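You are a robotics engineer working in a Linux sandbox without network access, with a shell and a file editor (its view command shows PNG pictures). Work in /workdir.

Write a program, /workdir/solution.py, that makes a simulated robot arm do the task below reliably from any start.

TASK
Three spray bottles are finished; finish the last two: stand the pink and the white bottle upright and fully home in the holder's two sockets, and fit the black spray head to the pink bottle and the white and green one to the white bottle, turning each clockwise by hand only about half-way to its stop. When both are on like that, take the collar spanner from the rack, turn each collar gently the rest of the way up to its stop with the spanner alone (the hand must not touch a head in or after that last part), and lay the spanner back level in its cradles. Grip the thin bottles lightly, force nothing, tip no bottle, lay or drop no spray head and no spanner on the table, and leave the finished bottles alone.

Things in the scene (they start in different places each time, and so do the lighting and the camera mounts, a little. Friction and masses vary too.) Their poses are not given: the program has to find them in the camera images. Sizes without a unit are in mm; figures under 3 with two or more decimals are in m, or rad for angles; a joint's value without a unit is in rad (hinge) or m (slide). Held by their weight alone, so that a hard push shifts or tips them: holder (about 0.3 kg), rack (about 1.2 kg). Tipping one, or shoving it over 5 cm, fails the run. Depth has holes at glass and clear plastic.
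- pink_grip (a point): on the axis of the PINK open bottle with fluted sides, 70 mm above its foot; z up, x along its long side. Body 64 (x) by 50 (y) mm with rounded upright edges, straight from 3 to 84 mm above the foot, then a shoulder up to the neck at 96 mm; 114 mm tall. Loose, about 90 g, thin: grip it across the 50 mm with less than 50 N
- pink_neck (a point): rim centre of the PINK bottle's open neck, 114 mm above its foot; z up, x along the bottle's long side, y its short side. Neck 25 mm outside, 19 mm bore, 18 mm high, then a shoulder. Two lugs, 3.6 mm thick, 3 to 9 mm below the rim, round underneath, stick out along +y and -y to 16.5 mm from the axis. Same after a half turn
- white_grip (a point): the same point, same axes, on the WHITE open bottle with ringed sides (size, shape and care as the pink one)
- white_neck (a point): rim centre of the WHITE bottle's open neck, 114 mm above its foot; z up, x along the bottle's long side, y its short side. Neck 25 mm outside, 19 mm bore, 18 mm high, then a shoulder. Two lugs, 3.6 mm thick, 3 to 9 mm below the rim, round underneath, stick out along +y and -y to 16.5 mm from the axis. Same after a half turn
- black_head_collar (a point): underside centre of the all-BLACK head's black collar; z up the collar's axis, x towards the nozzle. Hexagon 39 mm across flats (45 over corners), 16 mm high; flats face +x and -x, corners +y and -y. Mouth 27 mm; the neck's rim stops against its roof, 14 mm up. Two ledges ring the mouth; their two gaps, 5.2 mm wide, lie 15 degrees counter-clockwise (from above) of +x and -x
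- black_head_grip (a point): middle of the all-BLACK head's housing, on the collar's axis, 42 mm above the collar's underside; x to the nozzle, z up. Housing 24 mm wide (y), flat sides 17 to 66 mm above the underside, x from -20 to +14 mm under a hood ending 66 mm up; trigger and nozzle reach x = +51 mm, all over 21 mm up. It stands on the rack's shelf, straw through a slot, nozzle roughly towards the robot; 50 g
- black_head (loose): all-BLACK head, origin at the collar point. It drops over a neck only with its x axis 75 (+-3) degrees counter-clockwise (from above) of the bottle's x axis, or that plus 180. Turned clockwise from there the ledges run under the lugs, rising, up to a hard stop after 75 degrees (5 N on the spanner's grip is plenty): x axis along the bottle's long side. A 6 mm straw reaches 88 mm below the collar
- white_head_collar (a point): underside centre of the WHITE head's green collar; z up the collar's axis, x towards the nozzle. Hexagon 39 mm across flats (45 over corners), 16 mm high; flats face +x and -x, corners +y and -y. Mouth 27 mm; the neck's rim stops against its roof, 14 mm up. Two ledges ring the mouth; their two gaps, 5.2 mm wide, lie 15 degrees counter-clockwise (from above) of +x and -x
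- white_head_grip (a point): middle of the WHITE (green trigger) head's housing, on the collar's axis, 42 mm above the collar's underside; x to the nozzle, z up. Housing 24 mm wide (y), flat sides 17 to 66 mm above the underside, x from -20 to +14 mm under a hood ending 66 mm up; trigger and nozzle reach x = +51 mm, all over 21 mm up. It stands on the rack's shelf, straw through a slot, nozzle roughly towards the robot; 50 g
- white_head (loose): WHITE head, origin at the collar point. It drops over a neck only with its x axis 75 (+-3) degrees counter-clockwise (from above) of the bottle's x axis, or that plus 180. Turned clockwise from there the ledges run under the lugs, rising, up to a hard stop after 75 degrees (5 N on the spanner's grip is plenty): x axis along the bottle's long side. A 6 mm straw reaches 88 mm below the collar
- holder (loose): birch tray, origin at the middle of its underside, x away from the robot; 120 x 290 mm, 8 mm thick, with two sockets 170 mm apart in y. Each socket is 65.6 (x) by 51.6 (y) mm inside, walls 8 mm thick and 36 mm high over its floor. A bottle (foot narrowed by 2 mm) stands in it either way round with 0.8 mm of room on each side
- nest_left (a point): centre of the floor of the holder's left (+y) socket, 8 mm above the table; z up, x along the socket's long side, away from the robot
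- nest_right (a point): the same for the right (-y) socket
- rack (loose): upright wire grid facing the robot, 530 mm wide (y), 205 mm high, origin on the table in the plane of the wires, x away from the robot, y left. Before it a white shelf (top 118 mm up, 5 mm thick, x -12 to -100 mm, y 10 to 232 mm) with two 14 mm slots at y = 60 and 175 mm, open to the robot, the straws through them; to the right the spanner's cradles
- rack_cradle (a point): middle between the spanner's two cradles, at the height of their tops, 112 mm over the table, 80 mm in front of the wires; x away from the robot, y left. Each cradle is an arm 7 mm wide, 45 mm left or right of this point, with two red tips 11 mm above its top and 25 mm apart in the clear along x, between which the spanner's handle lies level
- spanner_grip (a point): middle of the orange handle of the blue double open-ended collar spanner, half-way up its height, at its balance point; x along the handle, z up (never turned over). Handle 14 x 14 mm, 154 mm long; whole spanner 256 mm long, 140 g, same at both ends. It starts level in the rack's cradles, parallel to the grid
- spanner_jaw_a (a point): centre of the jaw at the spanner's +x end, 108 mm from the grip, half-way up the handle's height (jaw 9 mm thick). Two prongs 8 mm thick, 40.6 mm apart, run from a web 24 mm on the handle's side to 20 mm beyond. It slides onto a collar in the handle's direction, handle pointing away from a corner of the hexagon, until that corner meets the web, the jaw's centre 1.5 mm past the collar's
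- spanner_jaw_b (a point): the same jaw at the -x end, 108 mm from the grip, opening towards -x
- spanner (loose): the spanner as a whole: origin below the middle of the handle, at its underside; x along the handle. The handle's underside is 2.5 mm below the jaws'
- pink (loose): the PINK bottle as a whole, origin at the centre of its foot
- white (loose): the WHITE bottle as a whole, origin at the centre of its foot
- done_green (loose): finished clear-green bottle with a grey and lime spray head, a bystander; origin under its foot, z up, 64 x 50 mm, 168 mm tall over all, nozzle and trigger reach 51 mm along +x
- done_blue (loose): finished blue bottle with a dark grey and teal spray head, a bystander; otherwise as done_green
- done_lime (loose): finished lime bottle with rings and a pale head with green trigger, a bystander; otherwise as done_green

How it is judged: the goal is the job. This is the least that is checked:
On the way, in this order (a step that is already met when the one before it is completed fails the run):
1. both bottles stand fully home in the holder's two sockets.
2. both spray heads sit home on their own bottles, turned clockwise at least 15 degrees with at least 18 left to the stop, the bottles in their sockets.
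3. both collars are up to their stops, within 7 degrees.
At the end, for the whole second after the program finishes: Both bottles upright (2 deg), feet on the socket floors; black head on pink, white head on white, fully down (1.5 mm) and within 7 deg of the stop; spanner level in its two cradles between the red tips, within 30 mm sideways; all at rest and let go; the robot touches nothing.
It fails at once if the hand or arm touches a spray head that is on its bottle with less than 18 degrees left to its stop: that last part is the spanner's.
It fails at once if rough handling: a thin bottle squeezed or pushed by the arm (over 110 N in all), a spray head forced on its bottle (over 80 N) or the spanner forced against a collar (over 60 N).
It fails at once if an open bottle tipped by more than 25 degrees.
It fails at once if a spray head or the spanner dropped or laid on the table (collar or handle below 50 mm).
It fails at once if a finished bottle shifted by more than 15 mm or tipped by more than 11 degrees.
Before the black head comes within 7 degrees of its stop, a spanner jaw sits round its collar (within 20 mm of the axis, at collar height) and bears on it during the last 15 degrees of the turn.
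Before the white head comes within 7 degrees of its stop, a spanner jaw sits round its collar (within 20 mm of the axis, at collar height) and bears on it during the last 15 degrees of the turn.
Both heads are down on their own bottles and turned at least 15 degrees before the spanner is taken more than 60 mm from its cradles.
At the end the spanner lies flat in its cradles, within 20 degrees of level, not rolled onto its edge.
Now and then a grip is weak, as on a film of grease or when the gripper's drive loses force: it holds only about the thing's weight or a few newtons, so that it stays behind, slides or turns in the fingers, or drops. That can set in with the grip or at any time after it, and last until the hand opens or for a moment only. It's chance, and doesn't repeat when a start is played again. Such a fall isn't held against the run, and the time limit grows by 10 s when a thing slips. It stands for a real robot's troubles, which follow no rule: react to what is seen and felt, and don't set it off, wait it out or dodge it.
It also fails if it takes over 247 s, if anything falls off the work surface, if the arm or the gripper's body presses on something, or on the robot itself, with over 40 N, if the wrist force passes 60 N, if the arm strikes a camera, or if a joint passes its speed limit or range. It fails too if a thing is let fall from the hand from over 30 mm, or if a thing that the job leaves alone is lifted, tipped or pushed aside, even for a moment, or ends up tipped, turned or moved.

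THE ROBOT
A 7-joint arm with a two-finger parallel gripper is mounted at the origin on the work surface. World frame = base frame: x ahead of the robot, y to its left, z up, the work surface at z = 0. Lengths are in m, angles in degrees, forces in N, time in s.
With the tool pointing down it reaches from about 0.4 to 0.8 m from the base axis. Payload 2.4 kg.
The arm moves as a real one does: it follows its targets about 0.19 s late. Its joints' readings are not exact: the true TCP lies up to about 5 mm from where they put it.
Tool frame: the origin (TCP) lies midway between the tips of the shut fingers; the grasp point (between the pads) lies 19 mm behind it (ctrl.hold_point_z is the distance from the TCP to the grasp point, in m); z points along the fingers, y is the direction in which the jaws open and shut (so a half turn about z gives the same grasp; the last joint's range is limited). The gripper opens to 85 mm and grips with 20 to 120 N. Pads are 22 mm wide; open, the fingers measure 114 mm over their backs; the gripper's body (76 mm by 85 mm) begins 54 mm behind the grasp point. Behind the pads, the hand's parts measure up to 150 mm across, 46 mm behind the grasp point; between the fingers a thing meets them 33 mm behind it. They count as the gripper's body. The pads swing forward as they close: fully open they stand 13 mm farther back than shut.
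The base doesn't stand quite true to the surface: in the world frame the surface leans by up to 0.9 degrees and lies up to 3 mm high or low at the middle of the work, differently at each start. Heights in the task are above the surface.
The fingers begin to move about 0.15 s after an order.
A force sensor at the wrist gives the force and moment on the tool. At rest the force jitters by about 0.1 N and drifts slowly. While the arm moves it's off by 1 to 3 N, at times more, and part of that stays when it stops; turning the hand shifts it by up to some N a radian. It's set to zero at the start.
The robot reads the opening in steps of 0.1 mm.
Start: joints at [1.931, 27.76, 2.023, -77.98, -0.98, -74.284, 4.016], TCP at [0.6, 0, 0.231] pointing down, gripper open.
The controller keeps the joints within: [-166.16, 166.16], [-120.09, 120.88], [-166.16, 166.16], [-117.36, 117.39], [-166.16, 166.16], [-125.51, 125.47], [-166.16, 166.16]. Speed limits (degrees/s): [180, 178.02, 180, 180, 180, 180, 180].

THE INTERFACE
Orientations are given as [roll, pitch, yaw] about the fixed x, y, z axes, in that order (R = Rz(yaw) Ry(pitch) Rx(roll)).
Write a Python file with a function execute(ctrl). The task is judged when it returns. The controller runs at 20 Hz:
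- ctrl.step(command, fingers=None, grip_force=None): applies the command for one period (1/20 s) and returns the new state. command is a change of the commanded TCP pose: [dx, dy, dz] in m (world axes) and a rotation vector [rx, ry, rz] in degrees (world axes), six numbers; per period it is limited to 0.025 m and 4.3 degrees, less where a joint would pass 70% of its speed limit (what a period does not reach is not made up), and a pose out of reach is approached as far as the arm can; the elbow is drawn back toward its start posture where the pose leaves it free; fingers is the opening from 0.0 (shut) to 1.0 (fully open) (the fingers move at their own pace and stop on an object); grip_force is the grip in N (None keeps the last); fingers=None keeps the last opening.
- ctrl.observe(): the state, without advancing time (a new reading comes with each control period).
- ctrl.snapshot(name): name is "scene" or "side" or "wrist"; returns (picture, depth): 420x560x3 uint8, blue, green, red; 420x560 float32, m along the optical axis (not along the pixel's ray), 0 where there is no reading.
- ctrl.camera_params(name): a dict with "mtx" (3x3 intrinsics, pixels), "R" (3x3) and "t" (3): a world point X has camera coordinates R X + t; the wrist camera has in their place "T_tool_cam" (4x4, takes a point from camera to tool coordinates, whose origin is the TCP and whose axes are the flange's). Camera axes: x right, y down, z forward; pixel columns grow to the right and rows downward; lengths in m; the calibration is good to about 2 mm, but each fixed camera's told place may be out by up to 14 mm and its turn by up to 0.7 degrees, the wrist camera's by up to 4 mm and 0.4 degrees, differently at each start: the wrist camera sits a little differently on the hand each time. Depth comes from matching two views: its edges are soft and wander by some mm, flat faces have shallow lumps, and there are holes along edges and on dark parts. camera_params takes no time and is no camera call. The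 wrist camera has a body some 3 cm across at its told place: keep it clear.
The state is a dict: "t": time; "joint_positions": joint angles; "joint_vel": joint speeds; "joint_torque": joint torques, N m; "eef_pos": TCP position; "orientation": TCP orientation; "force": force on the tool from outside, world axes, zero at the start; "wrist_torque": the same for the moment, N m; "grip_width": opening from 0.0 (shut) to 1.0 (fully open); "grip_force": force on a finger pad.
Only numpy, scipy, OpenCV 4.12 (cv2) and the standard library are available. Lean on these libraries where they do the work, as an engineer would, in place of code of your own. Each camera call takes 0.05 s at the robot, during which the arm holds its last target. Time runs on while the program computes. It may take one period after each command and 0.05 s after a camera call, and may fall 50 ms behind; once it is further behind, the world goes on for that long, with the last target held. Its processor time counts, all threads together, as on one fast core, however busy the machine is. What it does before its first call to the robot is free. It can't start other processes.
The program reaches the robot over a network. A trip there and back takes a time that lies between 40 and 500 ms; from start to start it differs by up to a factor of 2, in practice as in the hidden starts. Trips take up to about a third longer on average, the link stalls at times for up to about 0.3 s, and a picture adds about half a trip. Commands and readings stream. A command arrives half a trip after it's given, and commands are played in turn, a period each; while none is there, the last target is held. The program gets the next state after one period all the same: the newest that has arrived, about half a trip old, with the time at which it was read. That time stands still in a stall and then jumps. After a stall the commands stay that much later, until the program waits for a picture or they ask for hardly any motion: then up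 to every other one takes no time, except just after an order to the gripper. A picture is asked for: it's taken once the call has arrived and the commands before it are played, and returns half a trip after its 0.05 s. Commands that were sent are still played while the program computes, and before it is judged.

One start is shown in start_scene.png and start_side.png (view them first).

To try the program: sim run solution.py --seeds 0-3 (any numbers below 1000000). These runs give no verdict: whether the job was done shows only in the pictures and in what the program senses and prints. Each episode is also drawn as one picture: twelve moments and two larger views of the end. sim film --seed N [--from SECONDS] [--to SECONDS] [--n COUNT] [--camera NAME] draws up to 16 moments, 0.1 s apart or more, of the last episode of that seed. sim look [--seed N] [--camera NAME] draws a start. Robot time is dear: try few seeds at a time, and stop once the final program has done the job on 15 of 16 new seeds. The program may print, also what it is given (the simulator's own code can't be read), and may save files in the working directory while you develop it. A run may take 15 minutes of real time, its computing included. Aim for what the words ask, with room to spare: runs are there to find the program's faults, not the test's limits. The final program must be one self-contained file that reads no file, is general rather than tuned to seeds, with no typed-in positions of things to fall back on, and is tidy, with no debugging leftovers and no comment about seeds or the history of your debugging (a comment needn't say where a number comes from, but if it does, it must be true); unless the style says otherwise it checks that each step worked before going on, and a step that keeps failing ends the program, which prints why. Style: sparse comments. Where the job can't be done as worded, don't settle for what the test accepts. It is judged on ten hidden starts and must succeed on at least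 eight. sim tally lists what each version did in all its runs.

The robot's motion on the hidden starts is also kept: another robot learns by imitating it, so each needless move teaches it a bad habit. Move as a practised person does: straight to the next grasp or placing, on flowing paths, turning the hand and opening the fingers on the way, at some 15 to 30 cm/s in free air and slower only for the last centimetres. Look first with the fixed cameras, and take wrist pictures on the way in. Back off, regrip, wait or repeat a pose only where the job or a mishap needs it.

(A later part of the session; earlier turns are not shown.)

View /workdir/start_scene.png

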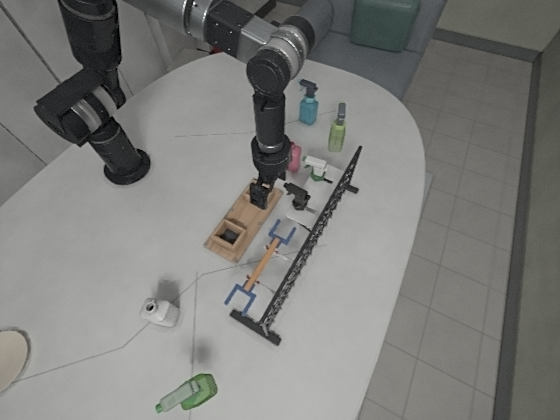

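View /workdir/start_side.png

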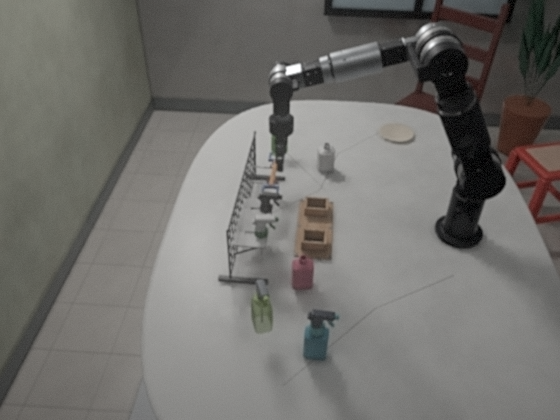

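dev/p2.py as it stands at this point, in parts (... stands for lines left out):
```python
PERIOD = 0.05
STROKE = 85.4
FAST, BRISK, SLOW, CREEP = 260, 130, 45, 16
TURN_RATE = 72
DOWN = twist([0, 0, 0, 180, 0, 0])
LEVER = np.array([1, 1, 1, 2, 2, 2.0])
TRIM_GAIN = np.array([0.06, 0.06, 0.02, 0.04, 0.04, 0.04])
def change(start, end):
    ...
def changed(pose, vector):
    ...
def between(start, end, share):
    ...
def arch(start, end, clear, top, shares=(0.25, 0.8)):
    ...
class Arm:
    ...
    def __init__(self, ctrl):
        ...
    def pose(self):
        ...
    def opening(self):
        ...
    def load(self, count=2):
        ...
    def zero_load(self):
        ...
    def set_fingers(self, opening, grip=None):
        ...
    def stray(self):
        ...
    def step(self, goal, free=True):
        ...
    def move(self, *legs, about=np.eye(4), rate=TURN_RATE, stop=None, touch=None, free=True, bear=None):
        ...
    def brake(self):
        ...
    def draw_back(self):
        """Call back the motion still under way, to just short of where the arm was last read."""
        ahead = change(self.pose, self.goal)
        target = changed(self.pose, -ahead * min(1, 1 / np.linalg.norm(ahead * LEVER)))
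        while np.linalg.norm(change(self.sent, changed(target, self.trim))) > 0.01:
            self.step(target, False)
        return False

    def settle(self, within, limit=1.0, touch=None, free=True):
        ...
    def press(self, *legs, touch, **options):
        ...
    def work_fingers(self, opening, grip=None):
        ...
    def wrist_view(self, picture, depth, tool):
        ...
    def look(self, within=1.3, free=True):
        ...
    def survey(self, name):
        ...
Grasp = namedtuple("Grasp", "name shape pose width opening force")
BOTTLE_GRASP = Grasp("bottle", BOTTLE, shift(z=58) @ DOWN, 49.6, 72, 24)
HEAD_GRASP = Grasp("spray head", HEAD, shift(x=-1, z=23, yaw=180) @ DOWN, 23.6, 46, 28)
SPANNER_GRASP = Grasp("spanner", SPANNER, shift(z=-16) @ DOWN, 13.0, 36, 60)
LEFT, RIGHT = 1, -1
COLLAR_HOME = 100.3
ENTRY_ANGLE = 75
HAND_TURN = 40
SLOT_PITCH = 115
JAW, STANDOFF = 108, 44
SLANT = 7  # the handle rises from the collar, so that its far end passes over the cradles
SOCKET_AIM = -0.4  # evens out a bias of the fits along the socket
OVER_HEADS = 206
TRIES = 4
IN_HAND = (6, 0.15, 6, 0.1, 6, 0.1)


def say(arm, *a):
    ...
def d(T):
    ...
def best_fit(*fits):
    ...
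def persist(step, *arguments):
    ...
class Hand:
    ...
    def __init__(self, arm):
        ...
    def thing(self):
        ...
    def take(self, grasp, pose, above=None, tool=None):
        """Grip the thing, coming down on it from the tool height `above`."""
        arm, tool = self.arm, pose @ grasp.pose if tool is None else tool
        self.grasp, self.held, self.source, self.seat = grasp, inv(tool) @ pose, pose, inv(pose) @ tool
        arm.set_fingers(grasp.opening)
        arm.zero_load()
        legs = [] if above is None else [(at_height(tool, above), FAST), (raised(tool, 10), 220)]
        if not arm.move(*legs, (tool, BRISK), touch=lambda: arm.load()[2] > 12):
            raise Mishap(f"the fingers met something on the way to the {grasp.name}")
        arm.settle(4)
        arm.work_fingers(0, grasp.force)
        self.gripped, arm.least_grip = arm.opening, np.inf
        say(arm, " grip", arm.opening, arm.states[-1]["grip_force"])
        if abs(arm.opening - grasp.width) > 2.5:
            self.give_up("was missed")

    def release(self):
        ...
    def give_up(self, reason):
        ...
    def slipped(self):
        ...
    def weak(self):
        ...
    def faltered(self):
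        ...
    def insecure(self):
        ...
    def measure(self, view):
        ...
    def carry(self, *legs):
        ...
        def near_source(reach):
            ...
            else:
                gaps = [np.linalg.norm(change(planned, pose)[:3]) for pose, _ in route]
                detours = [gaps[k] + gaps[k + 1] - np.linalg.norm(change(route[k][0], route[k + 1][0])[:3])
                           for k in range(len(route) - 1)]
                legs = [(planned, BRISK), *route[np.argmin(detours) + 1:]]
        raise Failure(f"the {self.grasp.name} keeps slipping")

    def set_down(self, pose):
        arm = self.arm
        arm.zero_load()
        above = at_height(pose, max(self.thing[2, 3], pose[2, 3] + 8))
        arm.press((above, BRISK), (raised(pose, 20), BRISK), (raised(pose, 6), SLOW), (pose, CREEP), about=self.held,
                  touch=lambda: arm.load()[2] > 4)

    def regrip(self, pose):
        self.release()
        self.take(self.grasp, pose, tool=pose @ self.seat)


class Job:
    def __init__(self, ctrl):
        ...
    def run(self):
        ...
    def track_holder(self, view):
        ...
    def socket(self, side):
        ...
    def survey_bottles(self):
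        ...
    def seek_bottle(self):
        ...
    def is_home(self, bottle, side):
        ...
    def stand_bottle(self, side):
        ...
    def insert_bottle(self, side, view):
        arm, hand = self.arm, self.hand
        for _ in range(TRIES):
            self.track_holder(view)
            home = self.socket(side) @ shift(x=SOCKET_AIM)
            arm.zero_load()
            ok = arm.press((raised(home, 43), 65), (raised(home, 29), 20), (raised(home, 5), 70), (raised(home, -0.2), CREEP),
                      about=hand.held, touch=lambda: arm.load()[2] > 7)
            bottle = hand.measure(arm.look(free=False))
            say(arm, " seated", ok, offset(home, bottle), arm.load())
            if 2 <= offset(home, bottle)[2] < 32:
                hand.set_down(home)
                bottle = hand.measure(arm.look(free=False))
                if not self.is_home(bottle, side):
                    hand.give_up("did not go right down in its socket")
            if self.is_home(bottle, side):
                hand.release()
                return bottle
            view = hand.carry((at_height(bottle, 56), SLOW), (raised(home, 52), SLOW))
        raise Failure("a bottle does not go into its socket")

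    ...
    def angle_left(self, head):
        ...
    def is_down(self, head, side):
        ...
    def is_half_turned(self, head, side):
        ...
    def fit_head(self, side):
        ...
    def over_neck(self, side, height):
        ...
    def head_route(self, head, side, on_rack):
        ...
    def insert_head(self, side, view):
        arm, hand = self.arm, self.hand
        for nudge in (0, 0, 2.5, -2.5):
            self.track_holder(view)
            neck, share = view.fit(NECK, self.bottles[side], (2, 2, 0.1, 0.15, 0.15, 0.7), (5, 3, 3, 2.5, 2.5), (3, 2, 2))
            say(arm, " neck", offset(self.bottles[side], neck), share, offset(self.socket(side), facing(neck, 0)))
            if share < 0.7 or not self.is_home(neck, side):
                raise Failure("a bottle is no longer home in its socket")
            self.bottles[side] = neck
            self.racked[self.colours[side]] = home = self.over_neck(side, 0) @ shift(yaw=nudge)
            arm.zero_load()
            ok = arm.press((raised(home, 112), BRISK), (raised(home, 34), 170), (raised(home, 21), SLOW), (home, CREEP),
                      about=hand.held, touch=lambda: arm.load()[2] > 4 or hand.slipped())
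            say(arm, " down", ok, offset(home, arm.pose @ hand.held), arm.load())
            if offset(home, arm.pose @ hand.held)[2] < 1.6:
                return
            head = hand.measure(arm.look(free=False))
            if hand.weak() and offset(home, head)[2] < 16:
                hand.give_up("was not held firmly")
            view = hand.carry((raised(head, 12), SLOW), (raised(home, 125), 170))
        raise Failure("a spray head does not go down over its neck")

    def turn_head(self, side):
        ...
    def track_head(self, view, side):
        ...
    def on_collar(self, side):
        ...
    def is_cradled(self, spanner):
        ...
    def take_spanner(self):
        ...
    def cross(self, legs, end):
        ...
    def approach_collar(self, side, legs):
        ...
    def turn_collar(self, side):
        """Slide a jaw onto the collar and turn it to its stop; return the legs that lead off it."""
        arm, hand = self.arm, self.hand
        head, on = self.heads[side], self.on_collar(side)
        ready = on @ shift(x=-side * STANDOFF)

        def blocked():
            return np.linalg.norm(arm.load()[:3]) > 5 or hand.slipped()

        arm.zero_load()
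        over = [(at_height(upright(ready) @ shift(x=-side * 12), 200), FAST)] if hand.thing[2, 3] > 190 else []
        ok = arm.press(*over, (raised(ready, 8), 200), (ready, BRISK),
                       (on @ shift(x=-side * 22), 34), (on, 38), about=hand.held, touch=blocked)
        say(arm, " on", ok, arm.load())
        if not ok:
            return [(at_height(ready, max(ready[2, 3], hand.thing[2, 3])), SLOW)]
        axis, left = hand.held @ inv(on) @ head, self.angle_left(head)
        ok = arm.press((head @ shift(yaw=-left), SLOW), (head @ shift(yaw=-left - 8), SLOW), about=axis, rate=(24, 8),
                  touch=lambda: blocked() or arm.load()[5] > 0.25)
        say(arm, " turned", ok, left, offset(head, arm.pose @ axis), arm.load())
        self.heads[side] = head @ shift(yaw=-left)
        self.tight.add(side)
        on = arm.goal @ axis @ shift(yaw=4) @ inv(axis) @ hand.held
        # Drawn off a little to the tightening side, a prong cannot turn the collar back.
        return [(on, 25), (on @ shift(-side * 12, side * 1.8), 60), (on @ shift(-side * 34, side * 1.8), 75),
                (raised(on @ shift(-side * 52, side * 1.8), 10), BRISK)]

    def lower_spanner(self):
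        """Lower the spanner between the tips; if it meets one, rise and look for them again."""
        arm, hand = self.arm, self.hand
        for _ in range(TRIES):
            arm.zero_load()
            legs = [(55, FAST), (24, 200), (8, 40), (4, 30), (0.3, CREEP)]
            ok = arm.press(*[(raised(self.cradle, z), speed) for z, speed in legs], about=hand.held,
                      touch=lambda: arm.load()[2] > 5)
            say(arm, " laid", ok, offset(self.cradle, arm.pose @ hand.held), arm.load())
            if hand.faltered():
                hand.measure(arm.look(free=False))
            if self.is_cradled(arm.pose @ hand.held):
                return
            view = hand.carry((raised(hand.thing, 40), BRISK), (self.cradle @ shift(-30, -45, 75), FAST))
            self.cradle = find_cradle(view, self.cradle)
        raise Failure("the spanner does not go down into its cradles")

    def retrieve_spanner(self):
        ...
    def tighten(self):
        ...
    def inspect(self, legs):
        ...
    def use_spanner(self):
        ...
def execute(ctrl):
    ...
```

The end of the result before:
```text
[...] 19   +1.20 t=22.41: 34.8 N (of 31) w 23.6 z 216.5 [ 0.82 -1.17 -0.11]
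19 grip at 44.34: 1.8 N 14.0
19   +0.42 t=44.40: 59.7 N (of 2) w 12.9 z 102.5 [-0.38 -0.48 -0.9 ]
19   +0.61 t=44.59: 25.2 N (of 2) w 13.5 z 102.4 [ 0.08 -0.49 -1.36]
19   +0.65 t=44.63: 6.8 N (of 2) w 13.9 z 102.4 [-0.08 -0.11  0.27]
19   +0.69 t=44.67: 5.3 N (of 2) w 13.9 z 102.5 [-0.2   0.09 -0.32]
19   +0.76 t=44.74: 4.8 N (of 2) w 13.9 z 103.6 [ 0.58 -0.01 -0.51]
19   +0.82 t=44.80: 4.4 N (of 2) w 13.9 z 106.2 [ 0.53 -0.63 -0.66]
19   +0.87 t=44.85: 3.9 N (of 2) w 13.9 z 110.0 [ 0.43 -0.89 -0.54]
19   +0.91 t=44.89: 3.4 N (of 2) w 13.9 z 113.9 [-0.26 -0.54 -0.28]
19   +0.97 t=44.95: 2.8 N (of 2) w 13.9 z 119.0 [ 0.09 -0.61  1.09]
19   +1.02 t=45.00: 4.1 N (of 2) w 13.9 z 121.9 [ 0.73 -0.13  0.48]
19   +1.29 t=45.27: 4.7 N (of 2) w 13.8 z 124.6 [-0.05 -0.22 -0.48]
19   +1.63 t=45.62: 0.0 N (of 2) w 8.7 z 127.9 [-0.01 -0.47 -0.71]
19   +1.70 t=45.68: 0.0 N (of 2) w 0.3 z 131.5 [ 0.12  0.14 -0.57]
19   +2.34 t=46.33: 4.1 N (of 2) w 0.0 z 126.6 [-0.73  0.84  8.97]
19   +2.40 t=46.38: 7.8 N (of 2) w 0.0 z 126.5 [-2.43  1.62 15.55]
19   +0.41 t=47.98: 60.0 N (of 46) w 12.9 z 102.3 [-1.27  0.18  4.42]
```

```bash
cd /workdir && cp dev/p2.py dev/p2_old.py && python3 - <<'E'
p2=open('/workdir/dev/p2.py').read()
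def rep(a,b,n=1):
    global p2
    assert p2.count(a)==n,(p2.count(a),a)
    p2=p2.replace(a,b)
def between(a,b,new):
    global p2
    i=p2.index(a);j=p2.index(b,i);p2=p2[:i]+new+p2[j:]
between("    def set_down(self, pose):","    def regrip",'''    def lower(self, home, stages, limit, aligned=False):
        """Go down through (height, speed) stages, until home or until the thing bears `limit` newtons.

        After a passing weakness of the grip the thing is measured again before going on.
        """
        arm = self.arm

        def recovered():
            return self.faltered() and not self.weak()

        for _ in range(TRIES):
            height = max(offset(home, self.thing)[2], stages[-1][0])
            legs = [(raised(home, z), speed) for z, speed in stages if z <= height]
            arm.zero_load()
            ok = arm.press(*[(raised(home, height), 90)] * aligned, *legs, about=self.held,
                      touch=lambda: arm.load()[2] > limit or self.slipped() or recovered())
            say(arm, " lowered", ok, offset(home, arm.pose @ self.held), arm.load())
            if not recovered():
                return
            self.measure(arm.look(free=False))
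            aligned = True

    def set_down(self, pose):
        self.lower(pose, [(20, BRISK), (6, SLOW), (0, CREEP)], 4, aligned=True)

''')
between("""            arm.zero_load()
            ok = arm.press((raised(home, 43)""","            bottle = hand.measure","            hand.lower(home, [(43, 65), (29, 20), (5, 70), (-0.2, CREEP)], 7)\n")
between("""            arm.zero_load()
            ok = arm.press((raised(home, 112)""","            if offset(home, arm.pose @ hand.held)[2] < 1.6","            hand.lower(home, [(112, BRISK), (34, 170), (21, SLOW), (0, CREEP)], 4)\n")
between("""            arm.zero_load()
            legs = [(55, FAST)""","            if hand.faltered():\n                hand.measure","            hand.lower(self.cradle, [(55, FAST), (24, 200), (8, 40), (4, 30), (0.3, CREEP)], 5)\n")
rep("""        ok = arm.press(*over, (raised(ready, 8), 200), (ready, BRISK),
                       (on @ shift(x=-side * 22), 34), (on, 38), about=hand.held, touch=blocked)
        say(arm, " on", ok, arm.load())
        if not ok:
""","""        legs = [*over, (raised(ready, 8), 200), (ready, BRISK), (on, 36)]
        if not arm.press(*legs, about=hand.held, touch=blocked):
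            say(arm, " on False", arm.load())
""")
rep("""        ok = arm.press((head @ shift(yaw=-left), SLOW), (head @ shift(yaw=-left - 8), SLOW), about=axis, rate=(24, 8),
                  touch=""","""        ok = arm.press((head @ shift(yaw=-left), SLOW), (head @ shift(yaw=-left - SLACK), SLOW), about=axis,
                  rate=(24, 8), touch=""")
rep("shift(yaw=4) @ inv(axis)","shift(yaw=SLACK / 2) @ inv(axis)")
rep("SOCKET_AIM =","SLACK = 8  # play of the jaw on the collar and of the bottle in its socket\nSOCKET_AIM =")
rep("""arm.press(*[(raised(home, height), 90)] * aligned, *legs, about""","""arm.press(*legs, about""")
rep("""            legs = [(raised(home, z), speed) for z, speed in stages if z <= height]
""","""            legs = [(raised(home, height), 90)] if align else []
            legs += [(raised(home, z), speed) for z, speed in stages if z <= height]
""")
p2=p2.replace("aligned","align")
rep("""        target = changed(self.pose, -ahead * min(1, 1 / np.linalg.norm(ahead * LEVER)))""","""        target = changed(self.pose, -ahead / max(1, np.linalg.norm(ahead * LEVER)))""")
open('/workdir/dev/p2.py','w').write(p2)
E
sed -n '/^class Hand/,$p' dev/p2.py
```

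```text
class Hand:
    """Gripping, carrying and setting down, with a watch on the grip."""

    def __init__(self, arm):
        self.arm = arm
        self.grasp = self.held = self.seat = self.source = self.gripped = None

    @property
    def thing(self):
        return self.arm.goal @ self.held

    def take(self, grasp, pose, above=None, tool=None):
        """Grip the thing, coming down on it from the tool height `above`."""
        arm, tool = self.arm, pose @ grasp.pose if tool is None else tool
        self.grasp, self.held, self.source, self.seat = grasp, inv(tool) @ pose, pose, inv(pose) @ tool
        arm.set_fingers(grasp.opening)
        arm.zero_load()
        legs = [] if above is None else [(at_height(tool, above), FAST), (raised(tool, 10), 220)]
        if not arm.move(*legs, (tool, BRISK), touch=lambda: arm.load()[2] > 12):
            raise Mishap(f"the fingers met something on the way to the {grasp.name}")
        arm.settle(4)
        arm.work_fingers(0, grasp.force)
        self.gripped, arm.least_grip = arm.opening, np.inf
        say(arm, " grip", arm.opening, arm.states[-1]["grip_force"])
        if abs(arm.opening - grasp.width) > 2.5:
            self.give_up("was missed")

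    def release(self):
        self.arm.work_fingers(self.grasp.opening)

    def give_up(self, reason):
        self.release()
        raise Mishap(f"the {self.grasp.name} {reason}")

    def slipped(self):
        return abs(self.arm.opening - self.gripped) > 2.5

    def weak(self):
        return all(state["grip_force"] < 0.65 * self.grasp.force for state in list(self.arm.states)[-2:])

    def faltered(self):
        """Whether the grip has been weak since the thing was last measured."""
        return self.arm.least_grip < 0.65 * self.grasp.force

    def insecure(self):
        moved = offset(self.seat, inv(self.held))
        return self.weak() or np.linalg.norm(moved[:3]) > 8 or np.linalg.norm(moved[3:]) > 6

    def measure(self, view):
        """Find the thing in the fingers afresh and return its pose."""
        arm, shape, expected = self.arm, self.grasp.shape, view.tool @ self.held
        pose, share = view.fit(shape, expected, IN_HAND)
        if arm.opening > 6 and (share < 0.8 or self.slipped() or np.abs(offset(expected, pose)).max() > 3):
            guesses = [view.tool @ twist([0, 0, -19, 0, pitch, 0]) @ shift(z=19 + slide) @ inv(self.seat)
                       for slide in range(-14, 50, 7) for pitch in range(-42, 43, 7)]
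            pose, share = best_fit((pose, share), view.search(shape, guesses, (8, 1, 8, 1, 8, 2)))
        say(self.arm, " in hand", offset(expected, pose), share, self.arm.states[-1]["force"], self.arm.states[-1]["grip_force"], self.arm.opening)
        pads = np.array([(x, 0, z) for x in (-10, 0, 10) for z in range(-36, 1, 4)])
        if arm.opening < 6 or share < 0.6 or shape.distance(apply(inv(pose) @ view.tool, pads)).min() > 10:
            self.give_up("slipped out of the fingers")
        self.held, self.gripped, arm.least_grip = inv(view.tool) @ pose, arm.opening, np.inf
        return pose

    def carry(self, *legs):
        """Carry the thing through the legs; return a picture taken at their end, the thing measured in it.

        If the grip gives just after the lift, the thing is put back and gripped anew.
        """
        arm, route = self.arm, [(self.thing, BRISK), *legs]

        def near_source(reach):
            return self.source is not None and np.linalg.norm(change(arm.pose @ self.held, self.source)[:2]) < reach

        for _ in range(TRIES):
            if arm.move(*legs, about=self.held, stop=lambda: self.slipped() or (self.weak() and near_source(12))):
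                view = arm.look()
                self.measure(view)
                self.source = None
                return view
            if arm.opening < 6:
                self.give_up("slipped out of the fingers")
            planned = self.thing
            self.measure(arm.look(4))
            if near_source(70) and self.insecure():
                print(f"Mishap: the grip on the {self.grasp.name} gave way")
                self.set_down(self.source)
                self.regrip(self.source)
                legs = route[1:]
            else:
                gaps = [np.linalg.norm(change(planned, pose)[:3]) for pose, _ in route]
                detours = [gaps[k] + gaps[k + 1] - np.linalg.norm(change(route[k][0], route[k + 1][0])[:3])
                           for k in range(len(route) - 1)]
                legs = [(planned, BRISK), *route[np.argmin(detours) + 1:]]
        raise Failure(f"the {self.grasp.name} keeps slipping")

    def lower(self, home, stages, limit, align=False):
        """Go down through (height, speed) stages, until home or until the thing bears `limit` newtons.

        After a passing weakness of the grip the thing is measured again before going on.
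        """
        arm = self.arm

        def recovered():
            return self.faltered() and not self.weak()

        for _ in range(TRIES):
            height = max(offset(home, self.thing)[2], stages[-1][0])
            legs = [(raised(home, height), 90)] if align else []
            legs += [(raised(home, z), speed) for z, speed in stages if z <= height]
            arm.zero_load()
            ok = arm.press(*legs, about=self.held,
                      touch=lambda: arm.load()[2] > limit or self.slipped() or recovered())
            say(arm, " lowered", ok, offset(home, arm.pose @ self.held), arm.load())
            if not recovered():
                return
            self.measure(arm.look(free=False))
            align = True

    def set_down(self, pose):
        self.lower(pose, [(20, BRISK), (6, SLOW), (0, CREEP)], 4, align=True)

    def regrip(self, pose):
        self.release()
        self.take(self.grasp, pose, tool=pose @ self.seat)


class Job:
    def __init__(self, ctrl):
        self.arm = arm = Arm(ctrl)
        self.hand = Hand(arm)
        view = arm.first_view
        self.holder, self.racked = find_holder(view), find_heads(view)
        spanner = find_spanner(view, self.holder)
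        if spanner is None or not self.racked:
            raise Failure("the spanner and a spray head were not found on the rack")
        self.cradle = upright(facing(spanner, -90))
        self.rack = self.cradle @ shift(yaw=90)
        if len(self.racked) == 1:
            (colour, head), = self.racked.items()
            _, y, z = offset(self.rack, head)[:3]
            other = self.rack @ shift(0, y + (SLOT_PITCH if y < 255 else -SLOT_PITCH), z, 180)
            self.racked["white" if colour == "pink" else "pink"] = other
        self.spots, self.vacant = self.survey_bottles()[:2], []
        if len(self.spots) < 2:
            raise Failure("two open bottles were not found")
        self.colours, self.bottles, self.heads, self.tight = {}, {}, {}, set()
        self.checked = False
        say(arm, "holder", d(self.holder), np.round(self.spots).tolist(), list(self.racked))

    def run(self):
        self.spots.sort(key=lambda place: place[1])
        for side in (RIGHT, LEFT):
            persist(self.stand_bottle, side)
            self.spots.pop(0)
        if len(set(self.colours.values())) < 2:
            raise Failure("the two bottles could not be told apart")
        for _ in range(2):
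            waiting = [side for side in self.colours if side not in self.heads]
            persist(self.fit_head, min(waiting, key=lambda side: self.racked[self.colours[side]][1, 3]))
        persist(self.use_spanner)
        print("Done. Degrees left to the stop:",
              {self.colours[side]: round(float(self.angle_left(head)), 1) for side, head in self.heads.items()})

    def track_holder(self, view):
        slack = (3, 3, 2, 0.1, 0.1, 1.5)
        pose, share = view.fit(HOLDER, self.holder, slack, (8, 5, 3, 2.5, 2.5), (6, 4, 3, 2))
        if share < 0.93 or np.abs(offset(self.holder, pose)).max() > 2.5:
            nearby = [pose @ shift(x, y) for x in range(-20, 21, 5) for y in range(-30, 31, 5)]
            pose, share = best_fit((pose, share), view.search(HOLDER, nearby, slack))
        say(self.arm, " holder moved", offset(self.holder, pose), share)
        if share > 0.86:
            moved = pose @ inv(self.holder)
            self.holder = pose
            for poses in (self.bottles, self.heads):
                poses.update({side: moved @ poses[side] for side in poses})

    def socket(self, side):
        return self.holder @ shift(0, 85 * side, 8)

    # -- bottles

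    def survey_bottles(self):
        return spot_bottles([self.arm.survey("scene"), self.arm.survey("side")], self.rack)

    def seek_bottle(self):
        """Ask the fixed cameras for a bottle that is not where it was thought to be."""
        self.vacant.append(self.spots[0])
        known = np.array([*self.vacant, *self.spots[1:], *(pose[:2, 3] for pose in self.bottles.values())])
        for place in self.survey_bottles():
            if np.linalg.norm(known - place, axis=1).min() > 50:
                return place
        raise Failure("an open bottle has fallen over or cannot be seen")

    def is_home(self, bottle, side):
        x, y, z = offset(self.socket(side), bottle)[:3]
        return max(abs(x), abs(y)) < 4 and abs(z) < 2 and tilt_of(bottle) < 2

    def stand_bottle(self, side):
        arm, hand = self.arm, self.hand
        arm.set_fingers(BOTTLE_GRASP.opening)
        top, shares = (212, (0.55,)) if arm.goal[2, 3] > 200 else (165, (0.2,))
        arm.move(*arch(arm.goal, shift(*self.spots[0], 175) @ DOWN, 135, top, shares))
        bottle, colour = find_bottle(arm.look(2.5), self.spots[0])
        if bottle is None:
            self.spots[0] = self.seek_bottle()
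            raise Mishap("a bottle was not where it was expected")
        say(arm, colour, d(bottle))
        bottle = facing(bottle, 0)
        if not self.is_home(bottle, side):
            try:
                hand.take(BOTTLE_GRASP, bottle, bottle[2, 3] + 128)
                bottle = self.insert_bottle(side, hand.carry(*arch(bottle, raised(self.socket(side), 58), 66, 76, (0.15, 0.8))))
            except Mishap:
                self.spots[0] = arm.pose[:2, 3]
                raise
        self.colours[side], self.bottles[side] = colour, bottle

    def insert_bottle(self, side, view):
        arm, hand = self.arm, self.hand
        for _ in range(TRIES):
            self.track_holder(view)
            home = self.socket(side) @ shift(x=SOCKET_AIM)
            hand.lower(home, [(43, 65), (29, 20), (5, 70), (-0.2, CREEP)], 7)
            bottle = hand.measure(arm.look(free=False))
            say(arm, " seated", ok, offset(home, bottle), arm.load())
            if 2 <= offset(home, bottle)[2] < 32:
                hand.set_down(home)
                bottle = hand.measure(arm.look(free=False))
                if not self.is_home(bottle, side):
                    hand.give_up("did not go right down in its socket")
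            if self.is_home(bottle, side):
                hand.release()
                return bottle
            view = hand.carry((at_height(bottle, 56), SLOW), (raised(home, 52), SLOW))
        raise Failure("a bottle does not go into its socket")

    # -- heads

    def angle_left(self, head):
        return wrap(yaw_of(head) - yaw_of(self.holder) - 45, 180) + 45

    def is_down(self, head, side):
        x, y, z = offset(self.socket(side), head)[:3]
        return np.hypot(x, y) < 5 and abs(z - COLLAR_HOME) < 2 and tilt_of(head) < 5

    def is_half_turned(self, head, side):
        return self.is_down(head, side) and self.angle_left(head) < ENTRY_ANGLE - HAND_TURN + 6

    def fit_head(self, side):
        arm, hand, colour = self.arm, self.hand, self.colours[side]
        guess = self.racked[colour]
        hover = at_height(upright(guess) @ HEAD_GRASP.pose, 222)
        arm.move(*arch(arm.goal, hover, 135 if hand.grasp is BOTTLE_GRASP else 188, 208, (0.4,)))
        view = arm.look(2.5)
        self.racked.update(find_heads(view))
        on_rack = np.linalg.norm(change(self.socket(side), self.racked[colour])[:2]) > 30
        head, share = view.fit(HEAD, self.racked[colour], STANDING if on_rack else LOOSE)
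        say(arm, colour, "head", d(head), share)
        if share < 0.7:
            raise Failure(f"the {colour} bottle's spray head is not where it should be")
        self.racked[colour] = head
        if not self.is_half_turned(head, side):
            hand.take(HEAD_GRASP, head, 195)
            if not self.is_down(head, side):
                self.insert_head(side, hand.carry(*self.head_route(head, side, on_rack)))
            head = self.turn_head(side)
        self.heads[side] = head

    def over_neck(self, side, height):
        return facing(self.bottles[side], 180) @ shift(z=COLLAR_HOME + height, yaw=ENTRY_ANGLE)

    def head_route(self, head, side, on_rack):
        hover = self.over_neck(side, 135)
        if not on_rack:
            return [(head @ shift(z=30), SLOW), (raised(upright(head), 105), BRISK), (hover, BRISK)]
        out = shift(*(-42 * self.rack[:3, 0])) @ head
        return [(raised(head, 48), 200), (raised(out, 100), FAST), (at_height(between(out, hover, 0.4), 248), FAST), (hover, FAST)]

    def insert_head(self, side, view):
        arm, hand = self.arm, self.hand
        for nudge in (0, 0, 2.5, -2.5):
            self.track_holder(view)
            neck, share = view.fit(NECK, self.bottles[side], (2, 2, 0.1, 0.15, 0.15, 0.7), (5, 3, 3, 2.5, 2.5), (3, 2, 2))
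            say(arm, " neck", offset(self.bottles[side], neck), share, offset(self.socket(side), facing(neck, 0)))
            if share < 0.7 or not self.is_home(neck, side):
                raise Failure("a bottle is no longer home in its socket")
            self.bottles[side] = neck
            self.racked[self.colours[side]] = home = self.over_neck(side, 0) @ shift(yaw=nudge)
            hand.lower(home, [(112, BRISK), (34, 170), (21, SLOW), (0, CREEP)], 4)
            if offset(home, arm.pose @ hand.held)[2] < 1.6:
                return
            head = hand.measure(arm.look(free=False))
            if hand.weak() and offset(home, head)[2] < 16:
                hand.give_up("was not held firmly")
            view = hand.carry((raised(head, 12), SLOW), (raised(home, 125), 170))
        raise Failure("a spray head does not go down over its neck")

    def turn_head(self, side):
        arm, hand = self.arm, self.hand
        turn = ENTRY_ANGLE - HAND_TURN - self.angle_left(hand.thing)
        arm.move((hand.thing @ shift(yaw=turn), SLOW), about=hand.held, rate=45, free=False, bear=2,
                 touch=lambda: abs(arm.load()[5]) > 0.2)
        self.racked[self.colours[side]] = hand.thing
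        self.racked[self.colours[side]] = head = hand.measure(arm.look(2.5, False))
        say(arm, " turned", offset(self.socket(side), head), arm.load())
        if not self.is_half_turned(head, side):
            hand.give_up("did not go down and turn")
        hand.release()
        return head

    # -- spanner

    def track_head(self, view, side):
        """Measure a fitted head again; True if it was seen well."""
        guess = self.heads[side]
        pose, share = view.fit(HEAD, guess, (3, 3, 1.5, 0.3, 0.3, 12))
        if share < 0.9:
            pose, share = view.search(HEAD, [guess @ shift(yaw=yaw) for yaw in range(-40, 41, 8)], (3, 3, 1.5, 0.3, 0.3, 12))
        say(self.arm, " head", side, offset(self.heads[side], pose), share, len(view.inside(pose, HEAD.box, 9999)), "left", self.angle_left(pose))
        if share < 0.8 or len(view.inside(pose, HEAD.box)) < 500:
            return False
        self.heads[side] = pose
        if abs(self.angle_left(pose)) < 4.5:
            self.tight.add(side)
        else:
            self.tight.discard(side)
        return True

    def on_collar(self, side):
        """The spanner with a jaw round the collar and its handle pointing away from the other bottle."""
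        jaw = facing(self.heads[side] @ shift(z=7.7, yaw=90), -70)
        return jaw @ twist([0, 0, 0, 0, side * SLANT, 0]) @ shift(x=-side * JAW)

    def is_cradled(self, spanner):
        x, y, z, _, _, yaw = offset(self.cradle, facing(spanner, -90))
        return abs(x) < 12 and abs(y) < 7 and abs(z) < 2.5 and abs(yaw) < 6 and tilt_of(spanner) < 4

    def take_spanner(self):
        arm = self.arm
        hover = at_height(self.cradle @ shift(-30, -55) @ SPANNER_GRASP.pose, 205)
        arm.move(*arch(arm.goal, hover, 188, 200, (0.2,)))
        view = arm.look()
        spanner, share = view.fit(SPANNER, self.cradle, STANDING)
        say(arm, "spanner", offset(self.cradle, spanner), share)
        if share < 0.7:
            raise Failure("the spanner is not in its cradles")
        self.cradle = find_cradle(view, upright(spanner))
        say(arm, ' cradle', offset(spanner, self.cradle))
        self.track_holder(view)
        self.track_head(view, RIGHT)
        self.hand.take(SPANNER_GRASP, spanner, 150)

    def cross(self, legs, end):
        """Follow the legs off a collar, then carry the spanner over the heads to the end."""
        hand = self.hand
        if legs and hand.faltered():
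            hand.carry(*legs)
            legs = []
        start = upright(legs[-1][0] if legs else hand.thing)
        return hand.carry(*legs, *arch(start, upright(end), OVER_HEADS - 6, OVER_HEADS + 4, (0.12,)))

    def approach_collar(self, side, legs):
        hand, ready = self.hand, self.on_collar(side) @ shift(x=-side * STANDOFF)
        if side == LEFT:
            view = self.cross(legs, at_height(upright(ready) @ shift(92, -55), OVER_HEADS))
            self.track_holder(view)
            self.track_head(view, side)
        elif hand.source is not None:
            swing = wrap(yaw_of(hand.thing) - yaw_of(ready))
            via = upright(ready) @ shift(x=JAW, yaw=0.65 * swing) @ shift(x=8 - JAW)
            hand.carry((at_height(hand.thing, 156), FAST), (at_height(via, 160), FAST), (raised(ready, 22), FAST))
        else:
            self.cross(legs, at_height(ready, OVER_HEADS))

    def turn_collar(self, side):
        """Slide a jaw onto the collar and turn it to its stop; return the legs that lead off it."""
        arm, hand = self.arm, self.hand
        head, on = self.heads[side], self.on_collar(side)
        ready = on @ shift(x=-side * STANDOFF)

        def blocked():
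            return np.linalg.norm(arm.load()[:3]) > 5 or hand.slipped()

        arm.zero_load()
        over = [(at_height(upright(ready) @ shift(x=-side * 12), 200), FAST)] if hand.thing[2, 3] > 190 else []
        legs = [*over, (raised(ready, 8), 200), (ready, BRISK), (on, 36)]
        if not arm.press(*legs, about=hand.held, touch=blocked):
            say(arm, " on False", arm.load())
            return [(at_height(ready, max(ready[2, 3], hand.thing[2, 3])), SLOW)]
        axis, left = hand.held @ inv(on) @ head, self.angle_left(head)
        ok = arm.press((head @ shift(yaw=-left), SLOW), (head @ shift(yaw=-left - SLACK), SLOW), about=axis,
                  rate=(24, 8), touch=lambda: blocked() or arm.load()[5] > 0.25)
        say(arm, " turned", ok, left, offset(head, arm.pose @ axis), arm.load())
        self.heads[side] = head @ shift(yaw=-left)
        self.tight.add(side)
        on = arm.goal @ axis @ shift(yaw=SLACK / 2) @ inv(axis) @ hand.held
        # Drawn off a little to the tightening side, a prong cannot turn the collar back.
        return [(on, 25), (on @ shift(-side * 12, side * 1.8), 60), (on @ shift(-side * 34, side * 1.8), 75),
                (raised(on @ shift(-side * 52, side * 1.8), 10), BRISK)]

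    def lower_spanner(self):
        """Lower the spanner between the tips; if it meets one, rise and look for them again."""
        arm, hand = self.arm, self.hand
        for _ in range(TRIES):
            hand.lower(self.cradle, [(55, FAST), (24, 200), (8, 40), (4, 30), (0.3, CREEP)], 5)
            if hand.faltered():
                hand.measure(arm.look(free=False))
            if self.is_cradled(arm.pose @ hand.held):
                return
            view = hand.carry((raised(hand.thing, 40), BRISK), (self.cradle @ shift(-30, -45, 75), FAST))
            self.cradle = find_cradle(view, self.cradle)
        raise Failure("the spanner does not go down into its cradles")

    def retrieve_spanner(self):
        """Find a spanner that got away and, unless it lies in its cradles, put it there."""
        arm, hand = self.arm, self.hand
        arm.move((at_height(upright(arm.goal) @ DOWN, 290), FAST))
        spanner = find_spanner(arm.look(), self.holder)
        if spanner is None:
            spanner = find_spanner(arm.survey("scene"), self.holder)
        if spanner is None:
            raise Failure("the spanner is lost")
        if self.is_cradled(spanner):
            return
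        arm.move((at_height(upright(facing(spanner, -70)) @ DOWN, 230), FAST))
        view = arm.look()
        self.track_holder(view)
        spanner = find_spanner(view, self.holder)
        if spanner is None or abs(spanner[2, 1]) > 0.45:
            raise Failure("the spanner lies where it cannot be gripped")
        spanner = facing(spanner, -70)
        say(arm, " retrieve", d(spanner))
        tool = spanner @ SPANNER_GRASP.pose
        beside = view.inside(upright(spanner), ((0, 0, 0), (14, 32, 60)))
        beside = beside[np.abs(apply(inv(spanner), beside)[:, 1]) > 13]
        floor = np.percentile(beside[:, 2], 90) if len(beside) else 0
        hand.take(SPANNER_GRASP, spanner, 190, tool @ shift(z=min(0, tool[2, 3] - floor - 3)))
        hand.carry((raised(spanner, 40), SLOW), *arch(raised(spanner, 40), at_height(self.cradle, OVER_HEADS), 230, 230))
        self.lower_spanner()
        hand.release()

    def tighten(self):
        hand, legs = self.hand, []
        self.take_spanner()
        for _ in range(2 * TRIES):
            side = LEFT if RIGHT in self.tight else RIGHT
            self.approach_collar(side, legs)
            if hand.insecure():
                print("Mishap: the spanner has shifted or is held weakly")
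                self.cross([], at_height(self.cradle, OVER_HEADS))
                self.lower_spanner()
                hand.regrip(self.cradle)
                legs = []
                continue
            legs = self.turn_collar(side)
            if side not in self.tight or len(self.tight) == 2:
                self.inspect(legs)
                legs = []
                if self.checked:
                    break
        else:
            self.inspect(legs)
        self.lower_spanner()
        hand.release()

    def inspect(self, legs):
        """Measure both heads on the way to the cradles."""
        view = self.cross(legs, self.holder @ shift(85, 20, 235, -90))
        self.track_holder(view)
        self.tight = {side for side in (RIGHT, LEFT) if self.track_head(view, side)} & self.tight
        self.checked = len(self.tight) == 2

    def use_spanner(self):
        arm = self.arm
        if self.hand.grasp is SPANNER_GRASP:
            self.retrieve_spanner()
        if not self.checked:
            self.tighten()
        arm.move((raised(arm.goal, 60), FAST))
        spanner, share = arm.look(4).fit(SPANNER, self.cradle, LOOSE)
        say(arm, "end", offset(self.cradle, spanner), share)
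        if share < 0.85 or not self.is_cradled(spanner):
            raise Mishap("the spanner does not lie level in its cradles")
        if not self.checked:
            raise Failure("a collar does not come up to its stop")


def execute(ctrl):
    try:
        Job(ctrl).run()
    except Failure as failure:
        print("Stopped:", failure)
```

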